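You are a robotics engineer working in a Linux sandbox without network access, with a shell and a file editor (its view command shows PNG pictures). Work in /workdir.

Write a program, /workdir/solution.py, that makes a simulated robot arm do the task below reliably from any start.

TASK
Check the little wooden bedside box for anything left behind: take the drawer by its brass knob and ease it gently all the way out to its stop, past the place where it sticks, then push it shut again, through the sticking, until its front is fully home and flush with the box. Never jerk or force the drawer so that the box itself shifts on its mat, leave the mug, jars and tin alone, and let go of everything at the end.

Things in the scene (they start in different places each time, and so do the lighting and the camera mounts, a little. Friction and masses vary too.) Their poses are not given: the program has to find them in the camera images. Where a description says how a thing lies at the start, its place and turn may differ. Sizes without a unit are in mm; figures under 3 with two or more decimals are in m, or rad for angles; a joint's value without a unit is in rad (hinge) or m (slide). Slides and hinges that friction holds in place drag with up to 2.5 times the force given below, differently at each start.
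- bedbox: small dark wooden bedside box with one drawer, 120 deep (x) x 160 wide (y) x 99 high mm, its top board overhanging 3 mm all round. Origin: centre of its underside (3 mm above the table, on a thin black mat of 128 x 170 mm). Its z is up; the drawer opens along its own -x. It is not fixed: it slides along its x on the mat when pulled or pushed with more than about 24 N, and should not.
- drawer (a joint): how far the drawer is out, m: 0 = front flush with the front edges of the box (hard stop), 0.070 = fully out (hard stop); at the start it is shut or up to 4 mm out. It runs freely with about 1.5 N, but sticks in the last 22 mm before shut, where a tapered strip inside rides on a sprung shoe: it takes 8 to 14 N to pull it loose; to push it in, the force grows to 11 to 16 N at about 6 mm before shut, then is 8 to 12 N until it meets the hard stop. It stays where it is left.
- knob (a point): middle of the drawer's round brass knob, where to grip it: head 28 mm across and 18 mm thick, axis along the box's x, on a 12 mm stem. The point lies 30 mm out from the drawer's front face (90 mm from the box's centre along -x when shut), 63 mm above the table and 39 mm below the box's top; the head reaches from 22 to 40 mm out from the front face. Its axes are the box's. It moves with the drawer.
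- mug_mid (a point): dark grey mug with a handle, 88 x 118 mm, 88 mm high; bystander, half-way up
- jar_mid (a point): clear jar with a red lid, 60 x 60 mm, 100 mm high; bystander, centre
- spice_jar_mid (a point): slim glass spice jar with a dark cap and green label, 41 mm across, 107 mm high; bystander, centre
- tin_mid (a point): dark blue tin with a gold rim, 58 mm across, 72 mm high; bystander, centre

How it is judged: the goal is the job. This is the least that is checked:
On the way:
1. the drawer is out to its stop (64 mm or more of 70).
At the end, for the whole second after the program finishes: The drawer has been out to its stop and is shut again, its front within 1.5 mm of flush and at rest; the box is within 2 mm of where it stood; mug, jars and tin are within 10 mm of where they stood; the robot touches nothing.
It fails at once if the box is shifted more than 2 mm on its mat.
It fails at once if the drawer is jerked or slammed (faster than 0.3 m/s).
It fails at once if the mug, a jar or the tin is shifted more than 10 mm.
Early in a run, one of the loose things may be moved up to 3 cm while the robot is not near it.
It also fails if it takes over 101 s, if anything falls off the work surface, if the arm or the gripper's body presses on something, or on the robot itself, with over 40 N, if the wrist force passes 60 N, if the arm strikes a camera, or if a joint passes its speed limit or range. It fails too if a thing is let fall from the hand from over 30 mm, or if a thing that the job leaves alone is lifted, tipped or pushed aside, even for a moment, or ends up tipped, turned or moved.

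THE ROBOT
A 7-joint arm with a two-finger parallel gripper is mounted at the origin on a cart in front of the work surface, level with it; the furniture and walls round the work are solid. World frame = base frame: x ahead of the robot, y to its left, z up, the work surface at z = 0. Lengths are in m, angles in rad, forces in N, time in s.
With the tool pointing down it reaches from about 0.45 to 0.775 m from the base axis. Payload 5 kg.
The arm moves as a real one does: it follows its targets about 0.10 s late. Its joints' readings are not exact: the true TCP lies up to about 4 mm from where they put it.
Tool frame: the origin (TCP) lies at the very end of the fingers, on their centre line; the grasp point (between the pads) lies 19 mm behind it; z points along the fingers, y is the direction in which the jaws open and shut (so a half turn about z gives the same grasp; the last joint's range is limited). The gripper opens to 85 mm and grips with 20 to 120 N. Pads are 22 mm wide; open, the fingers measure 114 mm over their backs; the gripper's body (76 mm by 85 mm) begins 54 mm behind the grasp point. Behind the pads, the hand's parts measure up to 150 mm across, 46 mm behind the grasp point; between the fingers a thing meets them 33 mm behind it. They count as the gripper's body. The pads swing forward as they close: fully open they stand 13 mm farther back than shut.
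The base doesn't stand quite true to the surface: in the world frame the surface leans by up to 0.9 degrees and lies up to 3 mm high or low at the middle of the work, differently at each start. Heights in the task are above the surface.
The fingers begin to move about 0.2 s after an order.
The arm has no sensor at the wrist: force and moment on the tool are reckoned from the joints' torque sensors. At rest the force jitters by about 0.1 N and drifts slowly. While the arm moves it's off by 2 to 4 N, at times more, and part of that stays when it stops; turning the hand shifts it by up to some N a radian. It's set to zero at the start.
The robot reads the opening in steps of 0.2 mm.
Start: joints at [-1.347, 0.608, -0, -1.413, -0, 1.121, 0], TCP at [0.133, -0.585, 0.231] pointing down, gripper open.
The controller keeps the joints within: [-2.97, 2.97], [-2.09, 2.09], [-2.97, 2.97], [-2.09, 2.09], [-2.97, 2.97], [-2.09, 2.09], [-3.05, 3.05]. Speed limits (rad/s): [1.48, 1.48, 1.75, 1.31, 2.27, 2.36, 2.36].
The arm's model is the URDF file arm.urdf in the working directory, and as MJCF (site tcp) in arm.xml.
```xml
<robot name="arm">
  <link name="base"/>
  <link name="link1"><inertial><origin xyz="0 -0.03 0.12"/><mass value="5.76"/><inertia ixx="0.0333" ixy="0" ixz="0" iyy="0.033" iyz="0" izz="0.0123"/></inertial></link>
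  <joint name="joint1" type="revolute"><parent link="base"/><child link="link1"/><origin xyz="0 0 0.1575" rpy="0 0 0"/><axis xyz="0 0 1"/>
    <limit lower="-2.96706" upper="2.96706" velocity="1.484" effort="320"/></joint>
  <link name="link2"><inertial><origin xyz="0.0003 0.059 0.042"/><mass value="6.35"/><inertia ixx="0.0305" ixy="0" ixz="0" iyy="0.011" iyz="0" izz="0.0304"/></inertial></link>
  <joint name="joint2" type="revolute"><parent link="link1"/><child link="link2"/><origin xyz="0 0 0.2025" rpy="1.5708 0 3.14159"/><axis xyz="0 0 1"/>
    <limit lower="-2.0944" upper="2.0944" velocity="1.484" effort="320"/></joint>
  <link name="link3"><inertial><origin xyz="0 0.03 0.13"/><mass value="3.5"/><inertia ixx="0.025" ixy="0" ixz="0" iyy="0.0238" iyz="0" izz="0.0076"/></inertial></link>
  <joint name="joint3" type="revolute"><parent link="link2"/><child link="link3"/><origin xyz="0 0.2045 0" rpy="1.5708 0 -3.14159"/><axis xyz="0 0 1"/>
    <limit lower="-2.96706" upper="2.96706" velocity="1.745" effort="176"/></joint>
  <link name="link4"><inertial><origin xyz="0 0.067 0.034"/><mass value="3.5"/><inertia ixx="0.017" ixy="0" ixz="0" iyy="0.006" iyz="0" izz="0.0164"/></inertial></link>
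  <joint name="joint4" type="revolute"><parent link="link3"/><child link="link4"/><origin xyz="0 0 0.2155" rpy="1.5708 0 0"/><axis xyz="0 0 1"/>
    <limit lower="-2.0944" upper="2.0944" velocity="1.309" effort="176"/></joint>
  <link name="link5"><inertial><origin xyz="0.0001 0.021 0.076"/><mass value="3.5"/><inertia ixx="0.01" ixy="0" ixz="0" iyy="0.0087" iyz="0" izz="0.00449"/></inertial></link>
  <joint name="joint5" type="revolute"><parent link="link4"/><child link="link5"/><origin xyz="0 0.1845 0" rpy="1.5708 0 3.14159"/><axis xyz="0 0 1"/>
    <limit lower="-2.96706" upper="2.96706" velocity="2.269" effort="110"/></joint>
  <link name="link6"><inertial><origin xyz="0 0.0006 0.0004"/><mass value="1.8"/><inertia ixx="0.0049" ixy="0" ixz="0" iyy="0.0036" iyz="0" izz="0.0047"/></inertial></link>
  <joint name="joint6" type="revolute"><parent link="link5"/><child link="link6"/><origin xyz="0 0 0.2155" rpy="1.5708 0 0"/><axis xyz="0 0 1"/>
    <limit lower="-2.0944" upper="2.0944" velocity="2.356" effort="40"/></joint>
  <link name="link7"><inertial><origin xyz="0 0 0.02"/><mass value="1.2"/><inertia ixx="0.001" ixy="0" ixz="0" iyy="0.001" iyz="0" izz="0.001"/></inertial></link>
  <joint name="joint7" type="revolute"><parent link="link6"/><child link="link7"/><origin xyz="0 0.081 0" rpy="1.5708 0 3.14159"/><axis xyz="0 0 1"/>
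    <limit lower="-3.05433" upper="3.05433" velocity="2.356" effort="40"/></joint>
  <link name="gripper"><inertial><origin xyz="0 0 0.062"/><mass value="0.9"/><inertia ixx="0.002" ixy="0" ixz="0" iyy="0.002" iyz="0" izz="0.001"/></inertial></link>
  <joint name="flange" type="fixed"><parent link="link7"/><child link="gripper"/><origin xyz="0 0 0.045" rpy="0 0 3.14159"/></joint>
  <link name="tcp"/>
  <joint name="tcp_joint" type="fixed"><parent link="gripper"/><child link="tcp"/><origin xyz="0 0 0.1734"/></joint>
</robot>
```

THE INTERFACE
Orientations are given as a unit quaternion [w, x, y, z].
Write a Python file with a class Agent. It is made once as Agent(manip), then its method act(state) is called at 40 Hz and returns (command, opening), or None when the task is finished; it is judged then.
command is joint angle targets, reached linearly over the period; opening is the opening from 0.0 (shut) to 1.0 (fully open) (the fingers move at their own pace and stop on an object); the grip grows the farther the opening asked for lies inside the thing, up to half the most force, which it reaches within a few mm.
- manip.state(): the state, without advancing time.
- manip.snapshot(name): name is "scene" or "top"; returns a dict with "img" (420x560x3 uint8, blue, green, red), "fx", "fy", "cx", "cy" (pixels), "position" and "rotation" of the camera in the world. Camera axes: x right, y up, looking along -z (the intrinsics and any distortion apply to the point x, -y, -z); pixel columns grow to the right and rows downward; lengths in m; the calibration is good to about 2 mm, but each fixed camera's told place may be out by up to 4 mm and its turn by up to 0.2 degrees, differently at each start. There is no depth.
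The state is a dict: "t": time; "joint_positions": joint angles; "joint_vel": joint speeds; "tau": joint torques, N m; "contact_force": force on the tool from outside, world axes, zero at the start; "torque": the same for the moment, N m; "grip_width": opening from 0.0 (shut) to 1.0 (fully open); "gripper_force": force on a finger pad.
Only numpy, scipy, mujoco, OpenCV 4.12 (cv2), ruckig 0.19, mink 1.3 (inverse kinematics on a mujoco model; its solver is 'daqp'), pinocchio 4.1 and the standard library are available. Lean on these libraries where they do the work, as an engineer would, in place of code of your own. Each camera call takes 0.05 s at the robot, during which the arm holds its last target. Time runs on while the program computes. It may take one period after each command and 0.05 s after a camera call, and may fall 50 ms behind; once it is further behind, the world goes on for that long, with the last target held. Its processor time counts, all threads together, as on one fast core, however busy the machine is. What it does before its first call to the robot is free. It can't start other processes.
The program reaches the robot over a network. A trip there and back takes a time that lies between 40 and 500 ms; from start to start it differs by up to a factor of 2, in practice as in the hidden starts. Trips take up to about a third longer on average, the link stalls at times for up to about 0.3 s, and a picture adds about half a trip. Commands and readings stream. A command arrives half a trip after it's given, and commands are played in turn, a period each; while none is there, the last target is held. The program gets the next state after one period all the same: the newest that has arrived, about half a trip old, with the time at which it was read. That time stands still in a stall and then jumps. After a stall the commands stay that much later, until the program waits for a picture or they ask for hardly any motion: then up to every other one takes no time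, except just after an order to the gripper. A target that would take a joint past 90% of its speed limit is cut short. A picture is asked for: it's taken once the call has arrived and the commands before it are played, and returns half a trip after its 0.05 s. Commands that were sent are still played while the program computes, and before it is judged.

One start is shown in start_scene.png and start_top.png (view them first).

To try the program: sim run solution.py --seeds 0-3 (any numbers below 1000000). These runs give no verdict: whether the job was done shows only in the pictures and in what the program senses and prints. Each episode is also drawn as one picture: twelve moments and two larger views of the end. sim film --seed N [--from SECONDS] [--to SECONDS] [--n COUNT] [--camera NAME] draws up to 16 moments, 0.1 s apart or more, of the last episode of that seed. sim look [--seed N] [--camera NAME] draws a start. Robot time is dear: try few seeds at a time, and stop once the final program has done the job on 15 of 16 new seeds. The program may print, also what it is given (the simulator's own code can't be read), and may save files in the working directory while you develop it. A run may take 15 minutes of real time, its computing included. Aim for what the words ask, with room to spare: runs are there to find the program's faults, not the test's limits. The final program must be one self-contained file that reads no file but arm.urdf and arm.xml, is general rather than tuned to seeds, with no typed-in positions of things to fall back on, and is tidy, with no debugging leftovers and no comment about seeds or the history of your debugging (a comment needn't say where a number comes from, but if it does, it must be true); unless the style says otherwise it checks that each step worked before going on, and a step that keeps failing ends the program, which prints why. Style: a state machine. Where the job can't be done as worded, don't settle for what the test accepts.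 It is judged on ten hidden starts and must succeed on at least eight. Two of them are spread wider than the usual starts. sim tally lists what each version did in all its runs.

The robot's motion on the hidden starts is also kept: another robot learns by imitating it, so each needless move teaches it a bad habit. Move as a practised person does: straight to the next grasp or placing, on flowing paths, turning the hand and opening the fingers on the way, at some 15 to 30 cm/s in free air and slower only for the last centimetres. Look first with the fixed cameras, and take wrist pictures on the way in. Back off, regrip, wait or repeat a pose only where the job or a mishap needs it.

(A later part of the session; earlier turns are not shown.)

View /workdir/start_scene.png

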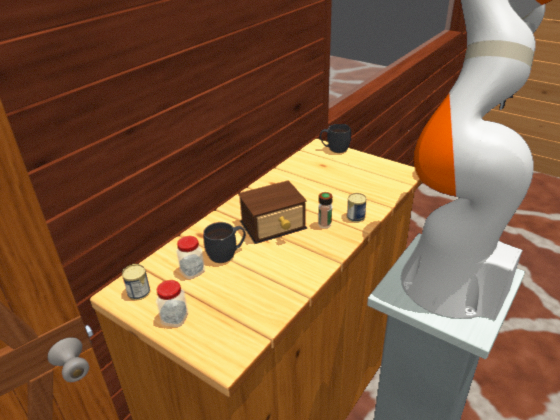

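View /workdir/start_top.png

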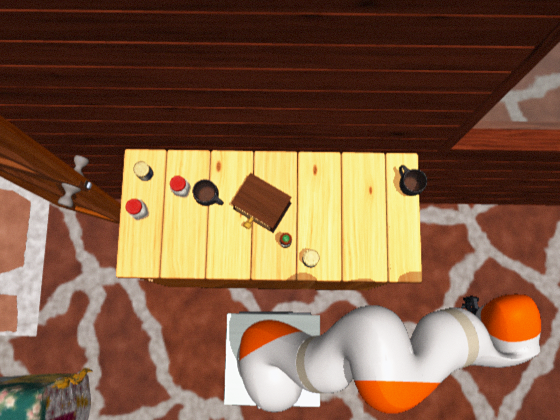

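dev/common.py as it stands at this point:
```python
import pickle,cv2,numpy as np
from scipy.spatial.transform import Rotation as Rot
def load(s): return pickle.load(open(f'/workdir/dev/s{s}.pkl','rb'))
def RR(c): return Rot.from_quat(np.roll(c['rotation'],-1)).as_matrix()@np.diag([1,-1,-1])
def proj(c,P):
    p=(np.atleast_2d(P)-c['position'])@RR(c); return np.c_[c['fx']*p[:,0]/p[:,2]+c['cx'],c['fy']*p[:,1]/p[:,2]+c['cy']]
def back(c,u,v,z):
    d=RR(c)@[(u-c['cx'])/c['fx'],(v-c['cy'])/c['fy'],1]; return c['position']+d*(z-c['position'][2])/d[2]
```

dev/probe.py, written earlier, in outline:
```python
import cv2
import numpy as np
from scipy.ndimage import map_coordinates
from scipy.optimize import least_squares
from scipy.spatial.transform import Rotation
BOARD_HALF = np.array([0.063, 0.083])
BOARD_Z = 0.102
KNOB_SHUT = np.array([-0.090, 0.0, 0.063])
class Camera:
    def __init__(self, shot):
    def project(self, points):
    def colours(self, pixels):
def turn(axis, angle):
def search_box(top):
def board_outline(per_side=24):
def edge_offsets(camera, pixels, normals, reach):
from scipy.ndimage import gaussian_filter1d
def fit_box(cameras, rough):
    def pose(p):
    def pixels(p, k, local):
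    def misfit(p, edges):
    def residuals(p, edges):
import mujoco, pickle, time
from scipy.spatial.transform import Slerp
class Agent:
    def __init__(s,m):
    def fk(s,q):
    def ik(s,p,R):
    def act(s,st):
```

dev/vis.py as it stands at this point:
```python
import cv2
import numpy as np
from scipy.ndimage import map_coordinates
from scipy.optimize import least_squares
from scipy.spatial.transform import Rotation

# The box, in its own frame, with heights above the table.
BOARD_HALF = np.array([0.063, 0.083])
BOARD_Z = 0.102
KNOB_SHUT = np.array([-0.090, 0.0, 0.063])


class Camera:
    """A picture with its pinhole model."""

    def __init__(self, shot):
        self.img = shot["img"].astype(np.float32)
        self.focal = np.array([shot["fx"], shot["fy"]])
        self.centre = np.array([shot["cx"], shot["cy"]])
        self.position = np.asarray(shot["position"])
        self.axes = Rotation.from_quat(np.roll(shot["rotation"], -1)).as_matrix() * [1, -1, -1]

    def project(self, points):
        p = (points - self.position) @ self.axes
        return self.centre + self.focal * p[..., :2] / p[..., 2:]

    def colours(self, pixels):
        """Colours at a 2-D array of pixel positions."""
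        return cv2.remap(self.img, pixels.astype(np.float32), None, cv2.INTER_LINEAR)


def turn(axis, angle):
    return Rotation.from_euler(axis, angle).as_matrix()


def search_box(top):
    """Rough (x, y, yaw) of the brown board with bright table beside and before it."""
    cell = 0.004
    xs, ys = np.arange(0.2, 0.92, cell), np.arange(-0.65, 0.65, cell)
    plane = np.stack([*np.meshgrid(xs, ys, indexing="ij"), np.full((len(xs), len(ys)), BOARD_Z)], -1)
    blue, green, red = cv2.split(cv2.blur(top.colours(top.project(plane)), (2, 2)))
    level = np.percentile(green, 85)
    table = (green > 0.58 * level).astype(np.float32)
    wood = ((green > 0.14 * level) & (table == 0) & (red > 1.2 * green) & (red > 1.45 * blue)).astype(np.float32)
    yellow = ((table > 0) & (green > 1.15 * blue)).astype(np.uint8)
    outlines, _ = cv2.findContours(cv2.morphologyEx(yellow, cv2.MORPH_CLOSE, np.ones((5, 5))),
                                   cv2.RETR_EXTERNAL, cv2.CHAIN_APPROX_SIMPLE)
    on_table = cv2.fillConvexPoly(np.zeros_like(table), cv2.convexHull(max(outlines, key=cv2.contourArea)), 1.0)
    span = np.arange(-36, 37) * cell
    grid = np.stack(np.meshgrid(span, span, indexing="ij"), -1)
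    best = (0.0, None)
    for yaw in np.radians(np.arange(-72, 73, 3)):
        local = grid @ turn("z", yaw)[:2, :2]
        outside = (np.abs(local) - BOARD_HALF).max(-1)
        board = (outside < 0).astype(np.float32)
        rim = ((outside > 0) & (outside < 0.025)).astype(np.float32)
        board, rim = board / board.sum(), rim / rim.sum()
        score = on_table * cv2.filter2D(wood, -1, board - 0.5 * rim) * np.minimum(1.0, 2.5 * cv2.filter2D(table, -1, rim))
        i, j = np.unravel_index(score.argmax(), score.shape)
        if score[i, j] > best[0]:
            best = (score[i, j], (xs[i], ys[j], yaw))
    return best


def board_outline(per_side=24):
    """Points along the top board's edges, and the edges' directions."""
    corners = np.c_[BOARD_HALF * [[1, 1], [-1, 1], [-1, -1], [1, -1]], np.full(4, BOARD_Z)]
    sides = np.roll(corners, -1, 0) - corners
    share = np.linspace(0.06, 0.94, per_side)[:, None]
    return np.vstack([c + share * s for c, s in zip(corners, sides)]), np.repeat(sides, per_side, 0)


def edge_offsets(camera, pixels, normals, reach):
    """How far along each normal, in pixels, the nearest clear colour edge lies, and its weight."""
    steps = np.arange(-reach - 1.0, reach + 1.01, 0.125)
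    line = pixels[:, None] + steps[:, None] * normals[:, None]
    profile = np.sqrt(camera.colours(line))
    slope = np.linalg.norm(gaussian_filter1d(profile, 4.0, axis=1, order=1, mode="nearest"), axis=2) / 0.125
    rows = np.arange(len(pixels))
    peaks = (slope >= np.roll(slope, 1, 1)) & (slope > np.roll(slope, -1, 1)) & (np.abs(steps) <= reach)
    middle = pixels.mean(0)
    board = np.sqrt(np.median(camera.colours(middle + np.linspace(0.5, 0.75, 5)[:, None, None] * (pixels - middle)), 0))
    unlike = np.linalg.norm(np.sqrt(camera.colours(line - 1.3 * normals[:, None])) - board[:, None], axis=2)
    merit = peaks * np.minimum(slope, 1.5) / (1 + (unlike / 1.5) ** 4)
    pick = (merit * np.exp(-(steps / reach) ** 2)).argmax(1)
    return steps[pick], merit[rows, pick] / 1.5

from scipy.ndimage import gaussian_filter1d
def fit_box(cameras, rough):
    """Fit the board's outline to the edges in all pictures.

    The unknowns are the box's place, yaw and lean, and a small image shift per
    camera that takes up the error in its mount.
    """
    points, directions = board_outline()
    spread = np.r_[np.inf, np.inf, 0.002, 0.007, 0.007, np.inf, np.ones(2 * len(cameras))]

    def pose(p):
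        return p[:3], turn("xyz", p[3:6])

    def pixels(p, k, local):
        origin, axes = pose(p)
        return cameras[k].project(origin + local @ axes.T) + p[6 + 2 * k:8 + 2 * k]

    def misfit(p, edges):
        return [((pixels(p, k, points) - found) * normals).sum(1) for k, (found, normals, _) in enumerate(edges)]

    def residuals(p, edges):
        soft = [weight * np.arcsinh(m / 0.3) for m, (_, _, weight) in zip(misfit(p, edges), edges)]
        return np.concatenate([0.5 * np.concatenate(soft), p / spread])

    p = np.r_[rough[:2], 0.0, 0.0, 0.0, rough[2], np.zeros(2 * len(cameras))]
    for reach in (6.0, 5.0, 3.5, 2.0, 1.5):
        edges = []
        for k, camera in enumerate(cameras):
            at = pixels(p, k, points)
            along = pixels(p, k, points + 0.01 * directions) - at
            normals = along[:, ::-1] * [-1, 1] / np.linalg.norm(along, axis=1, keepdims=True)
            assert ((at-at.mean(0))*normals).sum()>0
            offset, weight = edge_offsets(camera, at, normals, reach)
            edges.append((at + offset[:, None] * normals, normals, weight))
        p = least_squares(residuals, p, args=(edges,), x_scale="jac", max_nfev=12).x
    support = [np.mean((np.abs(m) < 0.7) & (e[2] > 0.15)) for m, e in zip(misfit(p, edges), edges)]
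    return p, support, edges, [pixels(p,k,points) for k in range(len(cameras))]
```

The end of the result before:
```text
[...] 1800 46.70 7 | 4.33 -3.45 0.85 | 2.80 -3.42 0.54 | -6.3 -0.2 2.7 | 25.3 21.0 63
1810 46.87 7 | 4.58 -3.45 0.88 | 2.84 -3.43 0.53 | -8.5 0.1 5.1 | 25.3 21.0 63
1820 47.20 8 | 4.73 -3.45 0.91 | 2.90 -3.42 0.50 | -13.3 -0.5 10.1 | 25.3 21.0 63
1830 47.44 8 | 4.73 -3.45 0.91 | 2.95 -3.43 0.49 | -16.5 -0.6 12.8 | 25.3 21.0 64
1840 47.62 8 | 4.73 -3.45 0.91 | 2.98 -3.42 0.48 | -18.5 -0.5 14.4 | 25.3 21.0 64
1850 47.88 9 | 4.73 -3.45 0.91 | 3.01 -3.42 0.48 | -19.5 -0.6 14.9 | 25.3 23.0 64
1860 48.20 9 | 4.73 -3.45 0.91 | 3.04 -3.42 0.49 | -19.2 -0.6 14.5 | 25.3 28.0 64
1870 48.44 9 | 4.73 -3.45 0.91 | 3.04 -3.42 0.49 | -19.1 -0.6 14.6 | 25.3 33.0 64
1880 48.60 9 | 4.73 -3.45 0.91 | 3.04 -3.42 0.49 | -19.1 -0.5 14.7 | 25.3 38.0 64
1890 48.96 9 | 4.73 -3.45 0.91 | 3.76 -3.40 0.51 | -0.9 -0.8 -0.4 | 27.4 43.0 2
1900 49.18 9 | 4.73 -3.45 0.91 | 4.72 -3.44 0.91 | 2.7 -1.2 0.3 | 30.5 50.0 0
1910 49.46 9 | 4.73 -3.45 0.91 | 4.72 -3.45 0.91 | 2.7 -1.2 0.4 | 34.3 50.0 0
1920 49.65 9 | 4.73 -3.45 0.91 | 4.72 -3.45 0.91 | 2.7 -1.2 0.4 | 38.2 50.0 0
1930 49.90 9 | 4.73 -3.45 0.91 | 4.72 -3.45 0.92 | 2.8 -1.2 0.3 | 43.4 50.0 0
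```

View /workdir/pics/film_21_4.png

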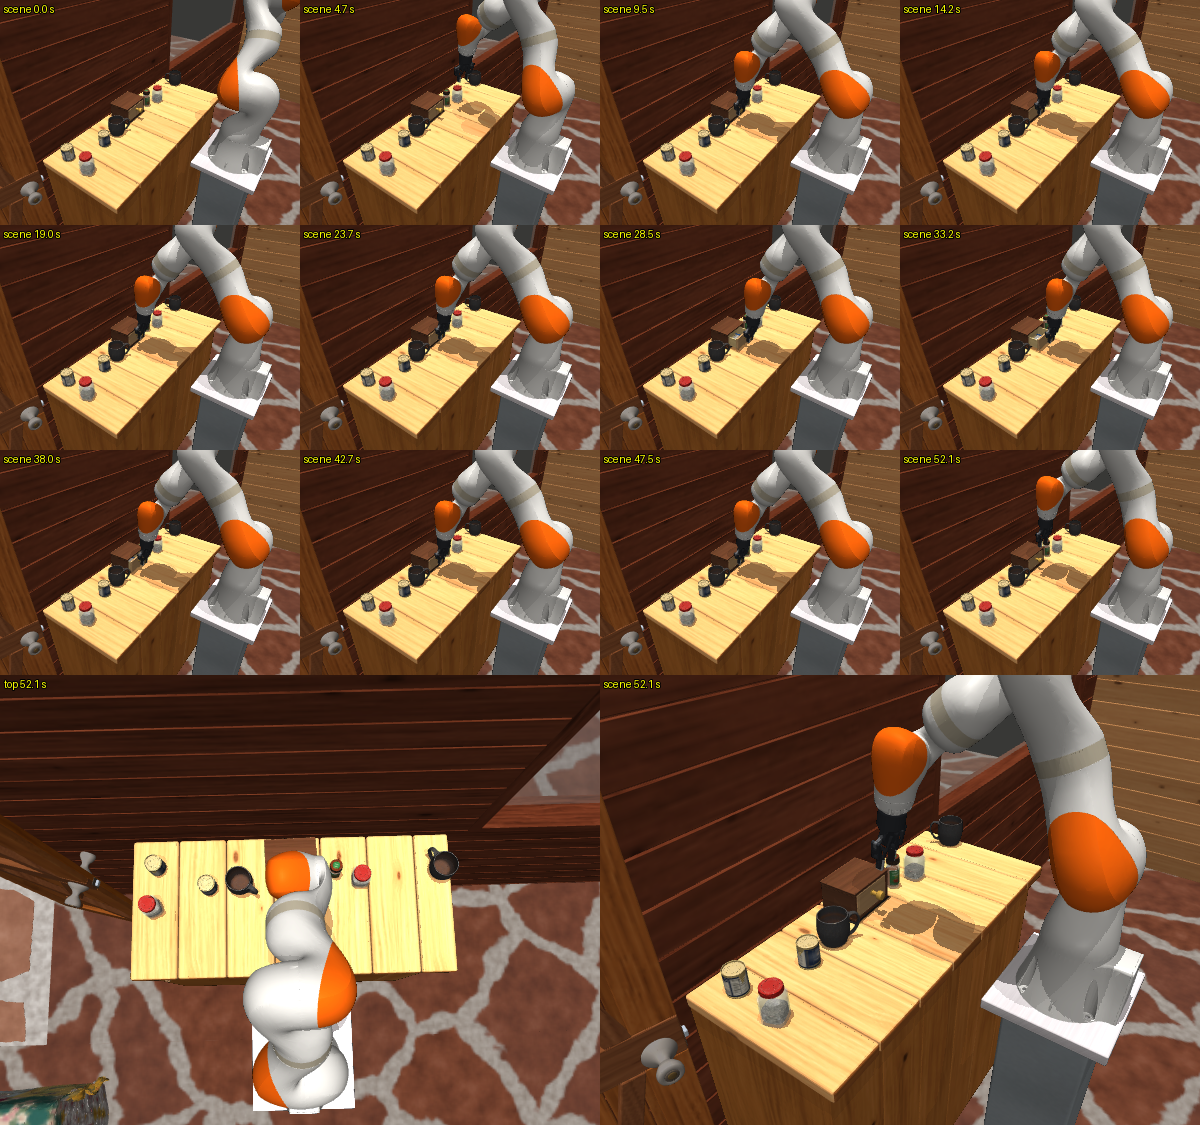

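```bash
cd /workdir; python - <<'E'
import sys; sys.path.insert(0,'dev')
from common import *; from probe import *
from scipy.optimize import nnls
np.set_printoptions(precision=2,suppress=True,linewidth=200)
L=np.array(pickle.load(open('dev/probe.pkl','rb')))
a=Agent(None); a.q=np.array([0,.8,0,-1.7,0,.7,0]); A=turn('z',.03)
q=a.ik(np.array([.5465,.018,.049]),A@turn('y',-.15)@np.diag([1,-1,-1])); a.fk(q); print(q)
J=np.zeros((3,7)); mujoco.mj_jacSite(a.M,a.D,J,None,0); J=A.T@J; print(J)
rows=[];y=[]
for i,c,b in [(640,[0,-3.47,0],[4.9,-.2,.7]),(1285,[-69.32,-3.28,.15],[4.9,-.2,.7]),(1870,[4.73,-3.45,.91],[2.7,-1.2,.4]),(440,[0,-.06,0],[4.9,-.2,.7])]:
    F=L[i,8:11]-b; rows.append(J*(J.T@F)); y.append(L[i,5:8]-np.array(c)*1e-3)
M=np.vstack(rows); G=np.array([[1,1,0,0,0,0,0],[0,0,1,1,1.5,0,0],[0,0,0,0,0,1,1]]).T
x=nnls(M@G,np.concatenate(y))[0]; print(1/(G@x),M@G@x*1e3,np.concatenate(y)*1e3,sep='\n')
for s in range(20):
    d=load(s); cams=[Camera(d['top']),Camera(d['scene'])]
    p=fit_box(cams,search_box(cams[0])[1])[0]; A=turn('xyz',p[3:6])
    outs=np.arange(-.01,.08,.0005); ang=np.linspace(0,2*np.pi,12,endpoint=False)
    head=np.array([[x,r*np.cos(t),r*np.sin(t)] for x in(-.007,0,.007) for r in (.007,.012) for t in ang])
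    P=p[:3]+(KNOB_SHUT+head-outs[:,None,None]*[1,0,0])@A.T; o=[];S=0
    for k,c in enumerate(cams):
        b,g,r=cv2.split(c.colours(c.project(P)+p[6+2*k:8+2*k])); sc=((g-b)/(r+20)).mean(1); S=S+sc/2
        o+=[outs[sc.argmax()]*1e3,sc.max(),np.median(sc)]
    print(s,np.array(o),outs[S.argmax()].round(4)*1e3,(S.max()-np.median(S)).round(2))
E
```

```text
[ 0.03  0.72  0.   -1.82 -0.    0.45  0.  ]
[[-0.   -0.31 -0.    0.63 -0.   -0.3  -0.  ]
 [ 0.55 -0.    0.62  0.    0.13 -0.    0.  ]
 [ 0.   -0.55 -0.    0.27 -0.   -0.04  0.  ]]
[16592.88 16592.88  7213.46  7213.46  4808.97  1784.65  1784.65]
[ 0.14  0.12  0.28  1.53 -0.02  0.31 -1.8   0.04 -0.48  0.12 -1.45  0.22]
[ 0.12  0.03  0.31  1.65 -0.01  0.35 -1.69  0.03 -0.42  0.08 -1.48  0.23]
0 [-2.5   0.45  0.33 -3.5   0.39  0.32] -2.5 0.09
1 [-3.5   0.42  0.36 -2.    0.39  0.36] -2.5 0.04
2 [-3.    0.47  0.36 -2.5   0.43  0.32] -2.5 0.11
3 [0.5  0.43 0.34 2.5  0.4  0.34] 1.0 0.07
4 [0.5  0.5  0.35 0.5  0.42 0.35] 0.5 0.11
5 [-2.5   0.52  0.37 -7.    0.44  0.33] -4.0 0.13
6 [-2.5   0.44  0.36 -4.    0.39  0.3 ] -3.0 0.09
7 [-2.    0.49  0.38 -5.    0.43  0.34] -2.5 0.09
8 [-3.    0.49  0.38 -1.5   0.43  0.37] -2.5 0.08
9 [0.   0.49 0.36 0.5  0.42 0.33] 0.5 0.11
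10 [-0.5   0.47  0.35 -5.5   0.4   0.3 ] -1.5 0.11
11 [-2.    0.45  0.35 -1.    0.43  0.27] -2.0 0.13
12 [-1.5   0.46  0.34 -1.    0.4   0.34] -1.0 0.09
13 [-1.5   0.45  0.35  1.5   0.42  0.32] -0.5 0.09
14 [3.5  0.47 0.36 2.   0.4  0.32] 2.5 0.09
15 [ 0.    0.48  0.32 -5.    0.42  0.31] -0.5 0.13
16 [-1.5   0.52  0.36 -2.    0.45  0.34] -1.5 0.13
17 [-2.5   0.44  0.38 -1.    0.42  0.35] -2.0 0.07
18 [-1.5   0.46  0.37 -6.    0.4   0.33] -2.0 0.07
19 [-4.5   0.44  0.35 -3.5   0.43  0.33] -4.5 0.09
```

```bash
cd /workdir; cat > solution.py <<'E'
"""Ease the bedside box's drawer out to its stop by the knob and push it home again.

State machine:  look -> reach -> grip -> pull -> push -> seat -> leave
A step that fails leads to withdraw and a new look; the third failure ends the program.

The arm is stiff and its readings come late, so forces are bounded in the commands
themselves: where a hard stop may lie, a target never leads the measured position
by more than the arm's springs turn into a safe force.
"""
from collections import deque, namedtuple

import cv2
import mink
import mujoco
import numpy as np
import ruckig
from scipy.interpolate import BPoly
from scipy.ndimage import gaussian_filter1d
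from scipy.optimize import least_squares
from scipy.spatial.transform import Rotation, Slerp

DT = 0.025
MAX_FAILURES = 3

# The box in its own frame, with heights above the table.
BOARD_HALF = np.array([0.063, 0.083])
BOARD_Z = 0.102
KNOB_SHUT = np.array([-0.090, 0.0, 0.063])
KNOB_WIDTH = 0.028
TRAVEL = 0.070
STICKY = 0.022
START_OUT = (0.0, 0.004)
X = np.array([1.0, 0.0, 0.0])

# Forces along the drawer; the drags are tables of force against how far it is out.
PULL_DRAG = ([0.006, STICKY], [9.0, 2.5])
PUSH_DRAG = ([0.004, 0.006, STICKY], [10.0, 12.0, 2.5])
STOP_FORCE = 14.0
SEAT_FORCE = 17.0
FIRM_SEAT_FORCE = 20.0
JAM_FORCE = 24.0
BUMP_FORCE = 9.0

# Speeds.
AIR_SPEED = 0.28
FREE_SPEED = 0.045
STICKY_SPEED = 0.018
CREEP_SPEED = 0.002
DRAWER_ACCELERATION = 0.08

# The robot.
FULL_WIDTH = 0.085
OPEN_WIDTH = 0.050
GRIP_WIDTH = 0.021
JOINT_STIFFNESS = np.array([16600.0, 16600.0, 7200.0, 7200.0, 4800.0, 1800.0, 1800.0])
FINGER_COMPLIANCE = 5.5e-5
SHOULDER = np.array([0.0, 0.0, 0.36])
WRIST_TO_TCP = 0.2994
MIN_WRIST_REACH = 0.419     # from the shoulder, with the elbow just inside its limit

# The grasp: from above, jaws across the knob. A positive tilt points the fingers at the box.
GRASP_DEPTH = 0.014         # the hand point, which goes to the knob, lies this far behind the TCP
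BEST_TILT = np.radians(10)
LEAST_TILT = np.radians(-7)  # keeps the knuckles clear of the top board

Reading = namedtuple("Reading", "t x force")


class StepFailed(Exception):
    """A step did not have the effect that it should."""


def turn(axes, angles):
    return Rotation.from_euler(axes, angles).as_matrix()


def ease(share):
    share = np.clip(share, 0.0, 1.0)
    return share * share * (3 - 2 * share)


def toward(value, goal, rate):
    """The value one period later, on its way to the goal."""
    return value + np.clip(goal - value, -rate * DT, rate * DT)


# ---------------------------------------------------------------- vision

class Camera:
    """A picture with its pinhole model."""

    def __init__(self, shot):
        self.img = shot["img"].astype(np.float32)
        self.focal = np.array([shot["fx"], shot["fy"]])
        self.centre = np.array([shot["cx"], shot["cy"]])
        self.position = np.asarray(shot["position"])
        self.axes = Rotation.from_quat(np.roll(shot["rotation"], -1)).as_matrix() * [1, -1, -1]

    def project(self, points):
        p = (points - self.position) @ self.axes
        return self.centre + self.focal * p[..., :2] / p[..., 2:]

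    def colours(self, pixels):
        """Colours at a 2-D array of pixel positions."""
        return cv2.remap(self.img, pixels.astype(np.float32), None, cv2.INTER_LINEAR)


def search_box(top):
    """Rough (x, y, yaw) of the brown top board on the bright table, drawer toward the robot."""
    cell = 0.004
    xs, ys = np.arange(0.2, 0.92, cell), np.arange(-0.65, 0.65, cell)
    plane = np.stack(np.broadcast_arrays(xs[:, None], ys, BOARD_Z), -1)
    blue, green, red = cv2.split(cv2.GaussianBlur(top.colours(top.project(plane)), (3, 3), 0.6))
    level = np.percentile(green, 85)
    table = ((green > 0.58 * level) & (green > 1.15 * blue)).astype(np.float32)
    wood = ((green > 0.14 * level) & (green < 0.58 * level)
            & (red > 1.15 * green) & (red > 1.4 * blue)).astype(np.float32)
    planks = cv2.morphologyEx(table.astype(np.uint8), cv2.MORPH_CLOSE, np.ones((5, 5)))
    outlines, _ = cv2.findContours(planks, cv2.RETR_EXTERNAL, cv2.CHAIN_APPROX_SIMPLE)
    if not outlines:
        raise StepFailed("the table is not in the picture")
    hull = cv2.convexHull(max(outlines, key=cv2.contourArea))
    on_table = cv2.fillConvexPoly(np.zeros_like(table), hull, 1.0)

    span = np.arange(-36, 37) * cell
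    grid = np.stack(np.meshgrid(span, span, indexing="ij"), -1)
    matches = []
    for yaw in np.radians(np.arange(-72, 73, 3)):
        outside = (np.abs(grid @ turn("z", yaw)[:2, :2]) - BOARD_HALF).max(-1)
        board, rim = outside < 0, (outside > 0) & (outside < 0.025)
        board, rim = np.float32(board / board.sum()), np.float32(rim / rim.sum())
        framed = np.minimum(1.0, 2.5 * cv2.filter2D(table, -1, rim))
        score = on_table * framed * cv2.filter2D(wood, -1, board - 0.5 * rim)
        i, j = np.unravel_index(score.argmax(), score.shape)
        matches.append((score[i, j], xs[i], ys[j], yaw))
    score, *rough = max(matches)
    if score < 0.4:
        raise StepFailed("nothing on the table looks like the box")
    return np.array(rough)


def board_outline(per_side=24):
    """Points along the top board's edges, and the edges' directions."""
    corners = np.c_[BOARD_HALF * [[1, 1], [-1, 1], [-1, -1], [1, -1]], np.full(4, BOARD_Z)]
    sides = np.roll(corners, -1, 0) - corners
    share = np.linspace(0.06, 0.94, per_side)[:, None]
    return np.vstack([c + share * s for c, s in zip(corners, sides)]), np.repeat(sides, per_side, 0)


def edge_offsets(camera, pixels, normals, reach):
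    """Pixels along each outward normal to where the board's colour ends, and each find's weight."""
    step, clear_slope = 0.125, 1.5
    steps = np.arange(-reach - 1.0, reach + 1.01, step)
    lines = pixels[:, None] + steps[:, None] * normals[:, None]
    change = gaussian_filter1d(np.sqrt(camera.colours(lines)), 4.0, axis=1, order=1, mode="nearest")
    slope = np.linalg.norm(change, axis=2) / step
    peaks = (slope >= np.roll(slope, 1, 1)) & (slope > np.roll(slope, -1, 1)) & (np.abs(steps) <= reach)

    middle = pixels.mean(0)
    inner = middle + np.linspace(0.5, 0.75, 5)[:, None, None] * (pixels - middle)
    board = np.sqrt(np.median(camera.colours(inner), 0))
    just_inside = np.sqrt(camera.colours(lines - 1.3 * normals[:, None]))
    unlike = np.linalg.norm(just_inside - board[:, None], axis=2)

    merit = peaks * np.minimum(slope / clear_slope, 1.0) / (1 + (unlike / 1.5) ** 4)
    pick = (merit * np.exp(-(steps / reach) ** 2)).argmax(1)
    return steps[pick], merit[np.arange(len(pixels)), pick]


def fit_box(cameras, rough):
    """Fit the board's outline to the edges in all pictures.

    The unknowns are the box's place, lean and yaw, and a small image shift per camera
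    that takes up the error in its mount. Returns the share of the outline that lies
    on edges, the box's origin on the table, its axes and the image shifts.
    """
    points, directions = board_outline()
    spread = np.r_[np.inf, np.inf, 0.002, 0.007, 0.007, np.inf, np.ones(2 * len(cameras))]

    def pixels(p, k, local):
        return cameras[k].project(p[:3] + local @ turn("xyz", p[3:6]).T) + p[6 + 2 * k:8 + 2 * k]

    def misfit(p):
        return ((np.vstack([pixels(p, k, points) for k in range(len(cameras))]) - found) * normals).sum(1)

    def residuals(p):
        return np.r_[0.5 * weights * np.arcsinh(misfit(p) / 0.3), p / spread]

    fit = np.r_[rough[:2], 0.0, 0.0, 0.0, rough[2], np.zeros(2 * len(cameras))]
    for reach in (6.0, 5.0, 3.5, 2.0, 1.5):
        edges = []
        for k, camera in enumerate(cameras):
            at = pixels(fit, k, points)
            along = pixels(fit, k, points + 0.01 * directions) - at
            outward = along[:, ::-1] * [-1, 1] / np.linalg.norm(along, axis=1, keepdims=True)
            offset, weight = edge_offsets(camera, at, outward, reach)
            edges.append((at + offset[:, None] * outward, outward, weight))
        found, normals, weights = map(np.concatenate, zip(*edges))
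        fit = least_squares(residuals, fit, x_scale="jac", max_nfev=12).x
    support = np.mean((np.abs(misfit(fit)) < 0.7) & (weights > 0.15))
    return support, fit[:3], turn("xyz", fit[3:6]), fit[6:].reshape(-1, 2)


def find_knob(cameras, shifts, origin, axes):
    """How far the drawer is out, from where the brass is seen along the knob's track."""
    outs = np.arange(-0.006, TRAVEL + 0.006, 0.0005)
    rim = np.array([[x, 0.012 * np.cos(a), 0.012 * np.sin(a)]
                    for x in (-0.007, 0.0, 0.007) for a in np.radians(np.arange(0, 360, 30))])
    points = origin + (KNOB_SHUT + rim - outs[:, None, None] * X) @ axes.T
    brass = np.zeros(len(outs))
    for camera, shift in zip(cameras, shifts):
        blue, green, red = cv2.split(camera.colours(camera.project(points) + shift))
        brass += ((green - blue) / (red + 20)).mean(1)
    return np.clip(outs[brass.argmax()], 0.0, TRAVEL)


# ---------------------------------------------------------------- motion

class Arm:
    """Kinematics of the hand point, and the give of the joint servos."""

    def __init__(self):
        self.model = mujoco.MjModel.from_xml_path("arm.xml")
        self.model.site("tcp").pos[2] -= GRASP_DEPTH
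        self.target = mink.Configuration(self.model)
        self.measured = mink.Configuration(self.model)
        self.hand_task = mink.FrameTask("tcp", "site", position_cost=1.0, orientation_cost=0.5)
        self.elbow_up = mink.PostureTask(self.model, cost=0.1 * np.eye(7)[2])
        self.elbow_up.set_target(np.zeros(7))
        self.limits = [mink.ConfigurationLimit(self.model, min_distance_from_limits=0.01)]

    def pose(self, joints):
        self.measured.update(joints)
        frame = self.measured.get_transform_frame_to_world("tcp", "site")
        return frame.translation(), frame.rotation().as_matrix()

    def solve(self, position, axes):
        """Move the joint target to a pose of the hand point."""
        self.hand_task.set_target(mink.SE3.from_rotation_and_translation(mink.SO3.from_matrix(axes), position))
        for _ in range(3):
            step = mink.solve_ik(self.target, [self.hand_task, self.elbow_up], 1.0, "daqp",
                                 damping=1e-8, limits=self.limits)
            self.target.integrate_inplace(step, 1.0)
        return self.target.q

    def jacobian(self):
        jacobian = np.zeros((3, 7))
        mujoco.mj_jacSite(self.model, self.target.data, jacobian, None, self.model.site("tcp").id)
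        return jacobian

    def wind_up(self, force):
        """What to add to the joint target for the hand to exert a force there."""
        return force @ self.jacobian() / JOINT_STIFFNESS

    def give(self, direction):
        """Metres per newton along a direction, for a hand that is partly held across it."""
        jacobian = self.jacobian()
        compliance = jacobian / JOINT_STIFFNESS @ jacobian.T
        free = direction @ compliance @ direction
        held = 1 / (direction @ np.linalg.solve(compliance, direction))
        return (free + held) / 2


def sweep(controls, acceleration, braking):
    """(point, share of the way) for each period along a Bezier curve that bends round the base."""
    x, y, z = np.transpose(controls)
    curve = BPoly(np.c_[np.hypot(x, y), np.arctan2(y, x), z][:, None], [0, 1])
    radius, bearing, height = curve(np.linspace(0, 1, 600)).T
    points = np.c_[radius * np.cos(bearing), radius * np.sin(bearing), height]
    lengths = np.r_[0, np.cumsum(np.linalg.norm(np.diff(points, axis=0), axis=1))]
    move, timing = ruckig.InputParameter(1), ruckig.Trajectory(1)
    move.current_position, move.target_position = [0.0], [lengths[-1]]
    move.max_velocity, move.max_jerk = [AIR_SPEED], [1.5]
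    move.max_acceleration, move.min_acceleration = [acceleration], [-braking]
    ruckig.Ruckig(1).calculate(move, timing)
    for t in np.arange(DT, timing.duration + DT, DT):
        length = timing.at_time(min(t, timing.duration))[0][0]
        yield np.array([np.interp(length, lengths, c) for c in points.T]), length / lengths[-1]


def braking_speed(final_speed, distance):
    """The speed from which the drawer slows gently to the final speed within the distance."""
    return np.sqrt(final_speed ** 2 + 2 * DRAWER_ACCELERATION * max(distance, 0.0))


# ---------------------------------------------------------------- the job

class Agent:
    """Each state is a generator that yields commands and returns the next state.

    Positions and forces at the knob are in the box's frame, where +x shuts the drawer.
    """

    def __init__(self, manip):
        cv2.setNumThreads(1)
        self.manip = manip
        self.arm = Arm()
        self.state = None
        self.origin = self.axes = None  # the box's frame
        self.lookout = None             # a pose in which the arm hides nothing from the cameras
        self.grasp = None               # where the hand point takes the knob
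        self.out_range = START_OUT      # how far the drawer may be out at the grasp
        self.drawer_moved = False
        self.tilts = None               # the hand's tilt at the grasp and with the drawer out
        self.aim = None                 # where the hand point should be
        self.speed = 0.0                # of the aim, along x
        self.effort = 0.0               # force that the hand should exert along x
        self.width = FULL_WIDTH         # opening asked for
        self.tare = np.zeros(3)         # force reading of the free hand
        self.stop_x = None              # the hand's x with the drawer at its outer stop
        self.readings = deque(maxlen=400)
        self.machine = self.run()

    def act(self, state):
        self.state = state
        return next(self.machine, None)

    def run(self):
        self.arm.target.update(self.state["joint_positions"])
        self.lookout = self.arm.pose(self.state["joint_positions"])
        step, failures = self.look, 0
        while step:
            try:
                step = yield from step()
            except StepFailed as reason:
                failures += 1
                print(f"{step.__name__} failed: {reason}")
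                if failures == MAX_FAILURES or step in (self.leave, self.withdraw, self.abandon):
                    print("Giving up: the job is not done.")
                    step = None if step in (self.look, self.leave, self.withdraw, self.abandon) else self.abandon
                elif step != self.look:
                    step = self.withdraw

    # ---- states

    def look(self):
        """Find the box and plan the grasp."""
        cameras = [Camera(self.manip.snapshot(name)) for name in ("top", "scene")]
        rough = search_box(cameras[0])
        fits = [fit_box(cameras, rough + [0, 0, twist]) for twist in (0.0, -0.05, 0.05)]
        support, self.origin, self.axes, shifts = max(fits, key=lambda fit: fit[0])
        if support < 0.6:
            raise StepFailed(f"only {support:.0%} of the box's outline was found")
        if self.drawer_moved:
            out = find_knob(cameras, shifts, self.origin, self.axes)
            self.out_range = (max(out - 0.003, 0.0), min(out + 0.007, TRAVEL))

        # Close to the base the elbow's limit makes the hand lean over the box. It then takes
        # the knob a little farther out, and swivels on it if it has to lean farther still.
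        out_tilt = self.reachable_tilt(KNOB_SHUT - (TRAVEL + 0.008) * X)
        self.tilts = (max(out_tilt, LEAST_TILT) if self.out_range[0] < STICKY else out_tilt, out_tilt)
        standoff = np.interp(self.tilts[0], [LEAST_TILT, BEST_TILT], [0.005, 0.0])
        self.grasp = KNOB_SHUT - (np.mean(self.out_range) + standoff) * X
        yield self.arm.target.q, self.width / FULL_WIDTH
        return self.reach

    def reach(self):
        """Swing over the things on the table and come down astride the knob."""
        start, _ = self.arm.pose(self.arm.target.q)
        above = self.to_world(self.grasp + [-0.04, 0.0, 0.17])
        near = self.to_world(self.grasp + [-0.03, 0.0, 0.12])
        path = [start, above, above, near, self.to_world(self.grasp)]
        self.aim, self.width = self.grasp.copy(), OPEN_WIDTH
        for command in self.travel(path, self.hand_axes(self.tilts[0]), 0.5, 0.18):
            self.check_way_down()
            yield command
        for _ in self.within(3.0, "the hand did not arrive at the knob"):
            self.check_way_down()
            if np.linalg.norm(self.hand() - self.grasp) < 0.004:
                return self.grip
            self.width = toward(self.width, KNOB_WIDTH + 0.012, 0.025)
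            yield self.command()

    def grip(self):
        """Close until a pad touches, centre the hand on the knob, and squeeze."""
        for _ in self.within(10.0, "the fingers did not close"):
            if self.state["gripper_force"] > 1.0:
                break
            if self.state["gripper_force"] < 0.1:
                self.tare += 0.3 * (self.state["contact_force"] - self.tare)
            if self.gap() < KNOB_WIDTH - 0.007:
                raise StepFailed("the fingers missed the knob")
            self.width = toward(self.width, min(self.width, self.gap() - 0.004), 0.007)
            yield self.command()

        side_force = self.force()[1]
        slack = max(self.gap() - KNOB_WIDTH, 0.0) / 2
        centre = self.hand()[1] + np.sign(side_force) * slack + FINGER_COMPLIANCE * side_force
        while self.width > GRIP_WIDTH + 1e-6:
            self.aim[1] = toward(self.aim[1], centre, 0.012)
            self.width = toward(self.width, GRIP_WIDTH, 0.016)
            yield self.command()

        for _ in self.within(3.0, "the grip on the knob is too weak"):
            if self.state["gripper_force"] > 30.0:
                break
            yield self.command()
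        self.check_hold()
        return self.pull

    def pull(self):
        """Ease the drawer through the sticking and out until the stop is felt."""
        self.drawer_moved = True
        self.readings.clear()
        farthest, nearest = self.grasp[0] - TRAVEL + np.array(self.out_range)
        farthest -= 0.003 + self.swivel_doubt()
        nearest += 0.0003 + self.swivel_doubt()
        for _ in self.within(25.0, "the drawer did not come out"):
            x = self.follow_drawer()
            if x < farthest:
                raise StepFailed("no stop where the drawer's travel ends")
            free_run = self.mean_force(nearest, nearest + 0.004)
            if x < nearest + 0.001 and self.is_blocked(self.force()[0] - free_run, 5.0):
                self.stop_x = x
                return self.push
            out = self.grasp[0] + np.mean(self.out_range) - self.aim[0]
            self.effort = toward(self.effort, -np.interp(out, *PULL_DRAG), 30.0)
            lead = (STOP_FORCE + self.effort) * self.arm.give(self.axes[:, 0])
            room = self.aim[0] - (min(nearest, x) - lead)
            self.advance(-min(STICKY_SPEED if out < STICKY else FREE_SPEED,
                              braking_speed(CREEP_SPEED, self.aim[0] - nearest), max(room, 0.0) / 0.1))
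            yield self.command()

    def push(self):
        """Run the drawer back and through the sticking, to just short of home."""
        home = self.stop_x + TRAVEL
        end = home - 0.0003 - self.swivel_doubt()
        while self.aim[0] < end:
            self.follow_drawer()
            out = home - self.aim[0]
            self.effort = toward(self.effort, np.interp(out, *PUSH_DRAG), 30.0)
            self.advance(min(FREE_SPEED, braking_speed(STICKY_SPEED, out - STICKY),
                             CREEP_SPEED + (end - self.aim[0]) / 0.25))
            yield self.command()
        return self.seat

    def seat(self):
        """Press with a bounded force until the drawer stands still, its full travel from the stop."""
        home, doubt = self.stop_x + TRAVEL, self.swivel_doubt()
        press = SEAT_FORCE
        for _ in self.within(10.0, "the drawer is stuck short of home"):
            x = self.follow_drawer()
            if x > home + doubt + 0.003:
                raise StepFailed("no stop where the drawer should be home")
            sliding = self.mean_force(home - 0.004, home - 0.0015)
            if x > home - doubt - 0.0006 and self.is_blocked(sliding - self.force()[0], 3.0):
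                print(f"The drawer is home, {1000 * (x - self.stop_x):.1f} mm from its outer stop.")
                return self.leave
            if self.is_still(1.5):
                press = FIRM_SEAT_FORCE
            self.effort = toward(self.effort, press, 20.0)
            self.aim[0] = toward(self.aim[0], max(self.aim[0], x - 0.0003), CREEP_SPEED)
            yield self.command()

    def leave(self):
        yield from self.let_go()
        print("Done.")

    def abandon(self):
        yield from self.let_go()

    def withdraw(self):
        """After a mishap, let go and clear the cameras' view."""
        yield from self.release()
        start, _ = self.arm.pose(self.arm.target.q)
        above = start + self.axes @ [-0.01, 0.0, 0.17]
        yield from self.travel([start, above, above, above, self.lookout[0]], self.lookout[1], 0.3, 0.5)
        return self.look

    # ---- moves

    def travel(self, path, end_axes, acceleration, braking):
        """Move through free air, turning the hand in the middle part of the way."""
        _, axes = self.arm.pose(self.arm.target.q)
        turning = Slerp([0, 1], Rotation.from_matrix([axes, end_axes]))
        for point, share in sweep(path, acceleration, braking):
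            axes = turning(ease((share - 0.05) / 0.85)).as_matrix()
            yield self.arm.solve(point, axes), self.width / FULL_WIDTH

    def release(self):
        """Take the load off the knob and open the fingers."""
        self.speed = 0.0
        for _ in self.within(4.0, "the fingers did not open"):
            if self.gap() > KNOB_WIDTH + 0.004 and abs(self.effort) < 0.1 and self.width == OPEN_WIDTH:
                return
            self.width = OPEN_WIDTH
            self.effort = toward(self.effort, 0.0, 80.0)
            yield self.hold()

    def let_go(self):
        """Release the knob and lift the hand clear of the box."""
        yield from self.release()
        start, axes = self.arm.pose(self.arm.target.q)
        yield from self.travel([start, start + self.axes @ [-0.02, 0.0, 0.08]], axes, 0.4, 0.5)

    def advance(self, speed):
        """Move the aim along the drawer, gathering speed gently."""
        fastest = abs(self.speed) + DRAWER_ACCELERATION * DT
        self.speed = np.clip(speed, -fastest, fastest)
        self.aim[0] += self.speed * DT

    def follow_drawer(self):
        """Check the hold, yield sideways to the drawer's runners, and return the hand's x."""
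        self.check_hold()
        hand, force = self.hand(), self.force()
        if not self.readings or self.state["t"] > self.readings[-1].t:
            self.readings.append(Reading(self.state["t"], hand[0], force[0]))
        if abs(force[0]) > JAM_FORCE:
            raise StepFailed(f"the drawer resists with {abs(force[0]):.0f} N")
        self.aim[1:] += (hand[1:] - self.aim[1:]) * DT / 0.6
        return hand[0]

    def command(self):
        """The command for the present aim, effort and width."""
        pulled = self.grasp[0] - self.aim[0]
        share = (pulled - 0.015) / max(TRAVEL - self.out_range[1] - 0.02, 0.01)
        tilt = np.interp(ease(share), [0, 1], self.tilts)
        self.arm.solve(self.to_world(self.aim), self.hand_axes(tilt))
        return self.hold()

    def hold(self):
        return self.arm.target.q + self.arm.wind_up(self.effort * self.axes[:, 0]), self.width / FULL_WIDTH

    # ---- geometry

    def to_world(self, point):
        return self.origin + self.axes @ point

    def hand_axes(self, tilt):
        return self.axes @ turn("y", -tilt) * [1, -1, -1]

    def reachable_tilt(self, point):
        """The tilt nearest to the best one at which the elbow lets the hand get to the point."""
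        for tilt in np.arange(BEST_TILT, -0.6, -0.005):
            wrist = self.to_world(point) - (WRIST_TO_TCP - GRASP_DEPTH) * self.hand_axes(tilt)[:, 2]
            if np.linalg.norm(wrist - SHOULDER) > MIN_WRIST_REACH:
                return tilt
        raise StepFailed("the open drawer would be too close to the robot")

    def swivel_doubt(self):
        """How far the knob may shift along the drawer between the pads as the hand swivels."""
        return 0.006 * (self.tilts[0] - self.tilts[1])

    # ---- senses and checks

    def hand(self):
        return (self.arm.pose(self.state["joint_positions"])[0] - self.origin) @ self.axes

    def force(self):
        return (self.state["contact_force"] - self.tare) @ self.axes

    def gap(self):
        return self.state["grip_width"] * FULL_WIDTH

    def mean_force(self, low, high):
        """The mean force along the drawer while the hand was last between two values of x."""
        forces = [r.force for r in self.readings if low < r.x < high][-12:]
        return np.mean(forces) if forces else 0.0

    def is_still(self, duration):
        now = self.readings[-1]
        earlier = [r.x for r in self.readings if r.t <= now.t - duration]
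        return bool(earlier) and abs(now.x - earlier[-1]) < 0.00015

    def is_blocked(self, force_rise, enough):
        """Whether the drawer stands still although the force has risen, or has stood still for long."""
        return (force_rise > enough and self.is_still(0.2)) or self.is_still(2.0)

    def check_way_down(self):
        if self.hand()[2] > BOARD_Z + 0.04:
            self.tare += 0.3 * (self.state["contact_force"] - self.tare)
        elif np.linalg.norm(self.force()) > BUMP_FORCE:
            raise StepFailed("the hand met something on its way down")

    def check_hold(self):
        if not KNOB_WIDTH - 0.006 < self.gap() < KNOB_WIDTH + 0.004 or self.state["gripper_force"] < 10.0:
            raise StepFailed(f"the knob is not held (opening {1000 * self.gap():.0f} mm)")

    @staticmethod
    def within(seconds, complaint):
        """Count off the periods of a time limit, and fail the step when it runs out."""
        yield from range(round(seconds / DT))
        raise StepFailed(complaint)
E
cat > dev/tail.py <<'E'

import pickle as _p, time as _t
_Base=Agent
class Agent(_Base):
    log=None
    def act(s,st):
        if s.log is None: s.log=[]
        r=_Base.act(s,st)
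        if r is None:
            fn='/workdir/dev/log_%d.pkl'%_t.time_ns(); print(fn)
            _p.dump(dict(log=s.log,origin=s.origin,axes=s.axes,tilts=s.tilts,grasp=s.grasp,stop=s.stop_x,after=s.manip.snapshot('scene')),open(fn,'wb')); return
        s.log.append(dict(t=st['t'],ph=s.machine.gi_yieldfrom.__name__,aim=None if s.aim is None else s.aim.copy(),hand=s.hand(),F=s.force(),raw=st['contact_force']@s.axes,eff=s.effort,gap=s.gap(),w=s.width,gf=st['gripper_force'],q=st['joint_positions'].copy(),qc=r[0].copy(),M=st['torque']@s.axes))
        return r
E
cat > dev/go.sh <<'E'
cd /workdir; cat solution.py dev/tail.py $2 > dev/logged.py; sim run dev/logged.py --seeds $1 > dev/o.txt; grep -v -e log_ -e printed dev/o.txt
python - <<'P'
import re,os
for s,f in re.findall(r'seed (\d+):.*?(/workdir/dev/log_\d+.pkl)',open('dev/o.txt').read(),re.S): os.rename(f,f'dev/L{s}.pkl')
P
E
cat > dev/show.py <<'E'
import pickle,sys,numpy as np
d=pickle.load(open(f'/workdir/dev/L{sys.argv[1]}.pkl','rb')); g=d['grasp']; print(np.degrees(d['tilts']),g)
for i,l in list(enumerate(d['log']))[150::int(sys.argv[2])]:
    print(i,'%.2f'%l['t'],l['ph'],'| %.2f %.2f %.2f'%tuple((l['aim']-g)*1e3),'e%.0f'%l['eff'],'| %.2f %.2f %.2f'%tuple((l['hand']-g)*1e3),'| %.1f %.1f %.1f'%tuple(l['F']),'| %.1f %.1f %.1f | %.2f'%(l['w']*1e3,l['gap']*1e3,l['gf'],l['M'][1]))
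E
bash dev/go.sh 6-7; python dev/show.py 6 7;python dev/show.py 7 7
```

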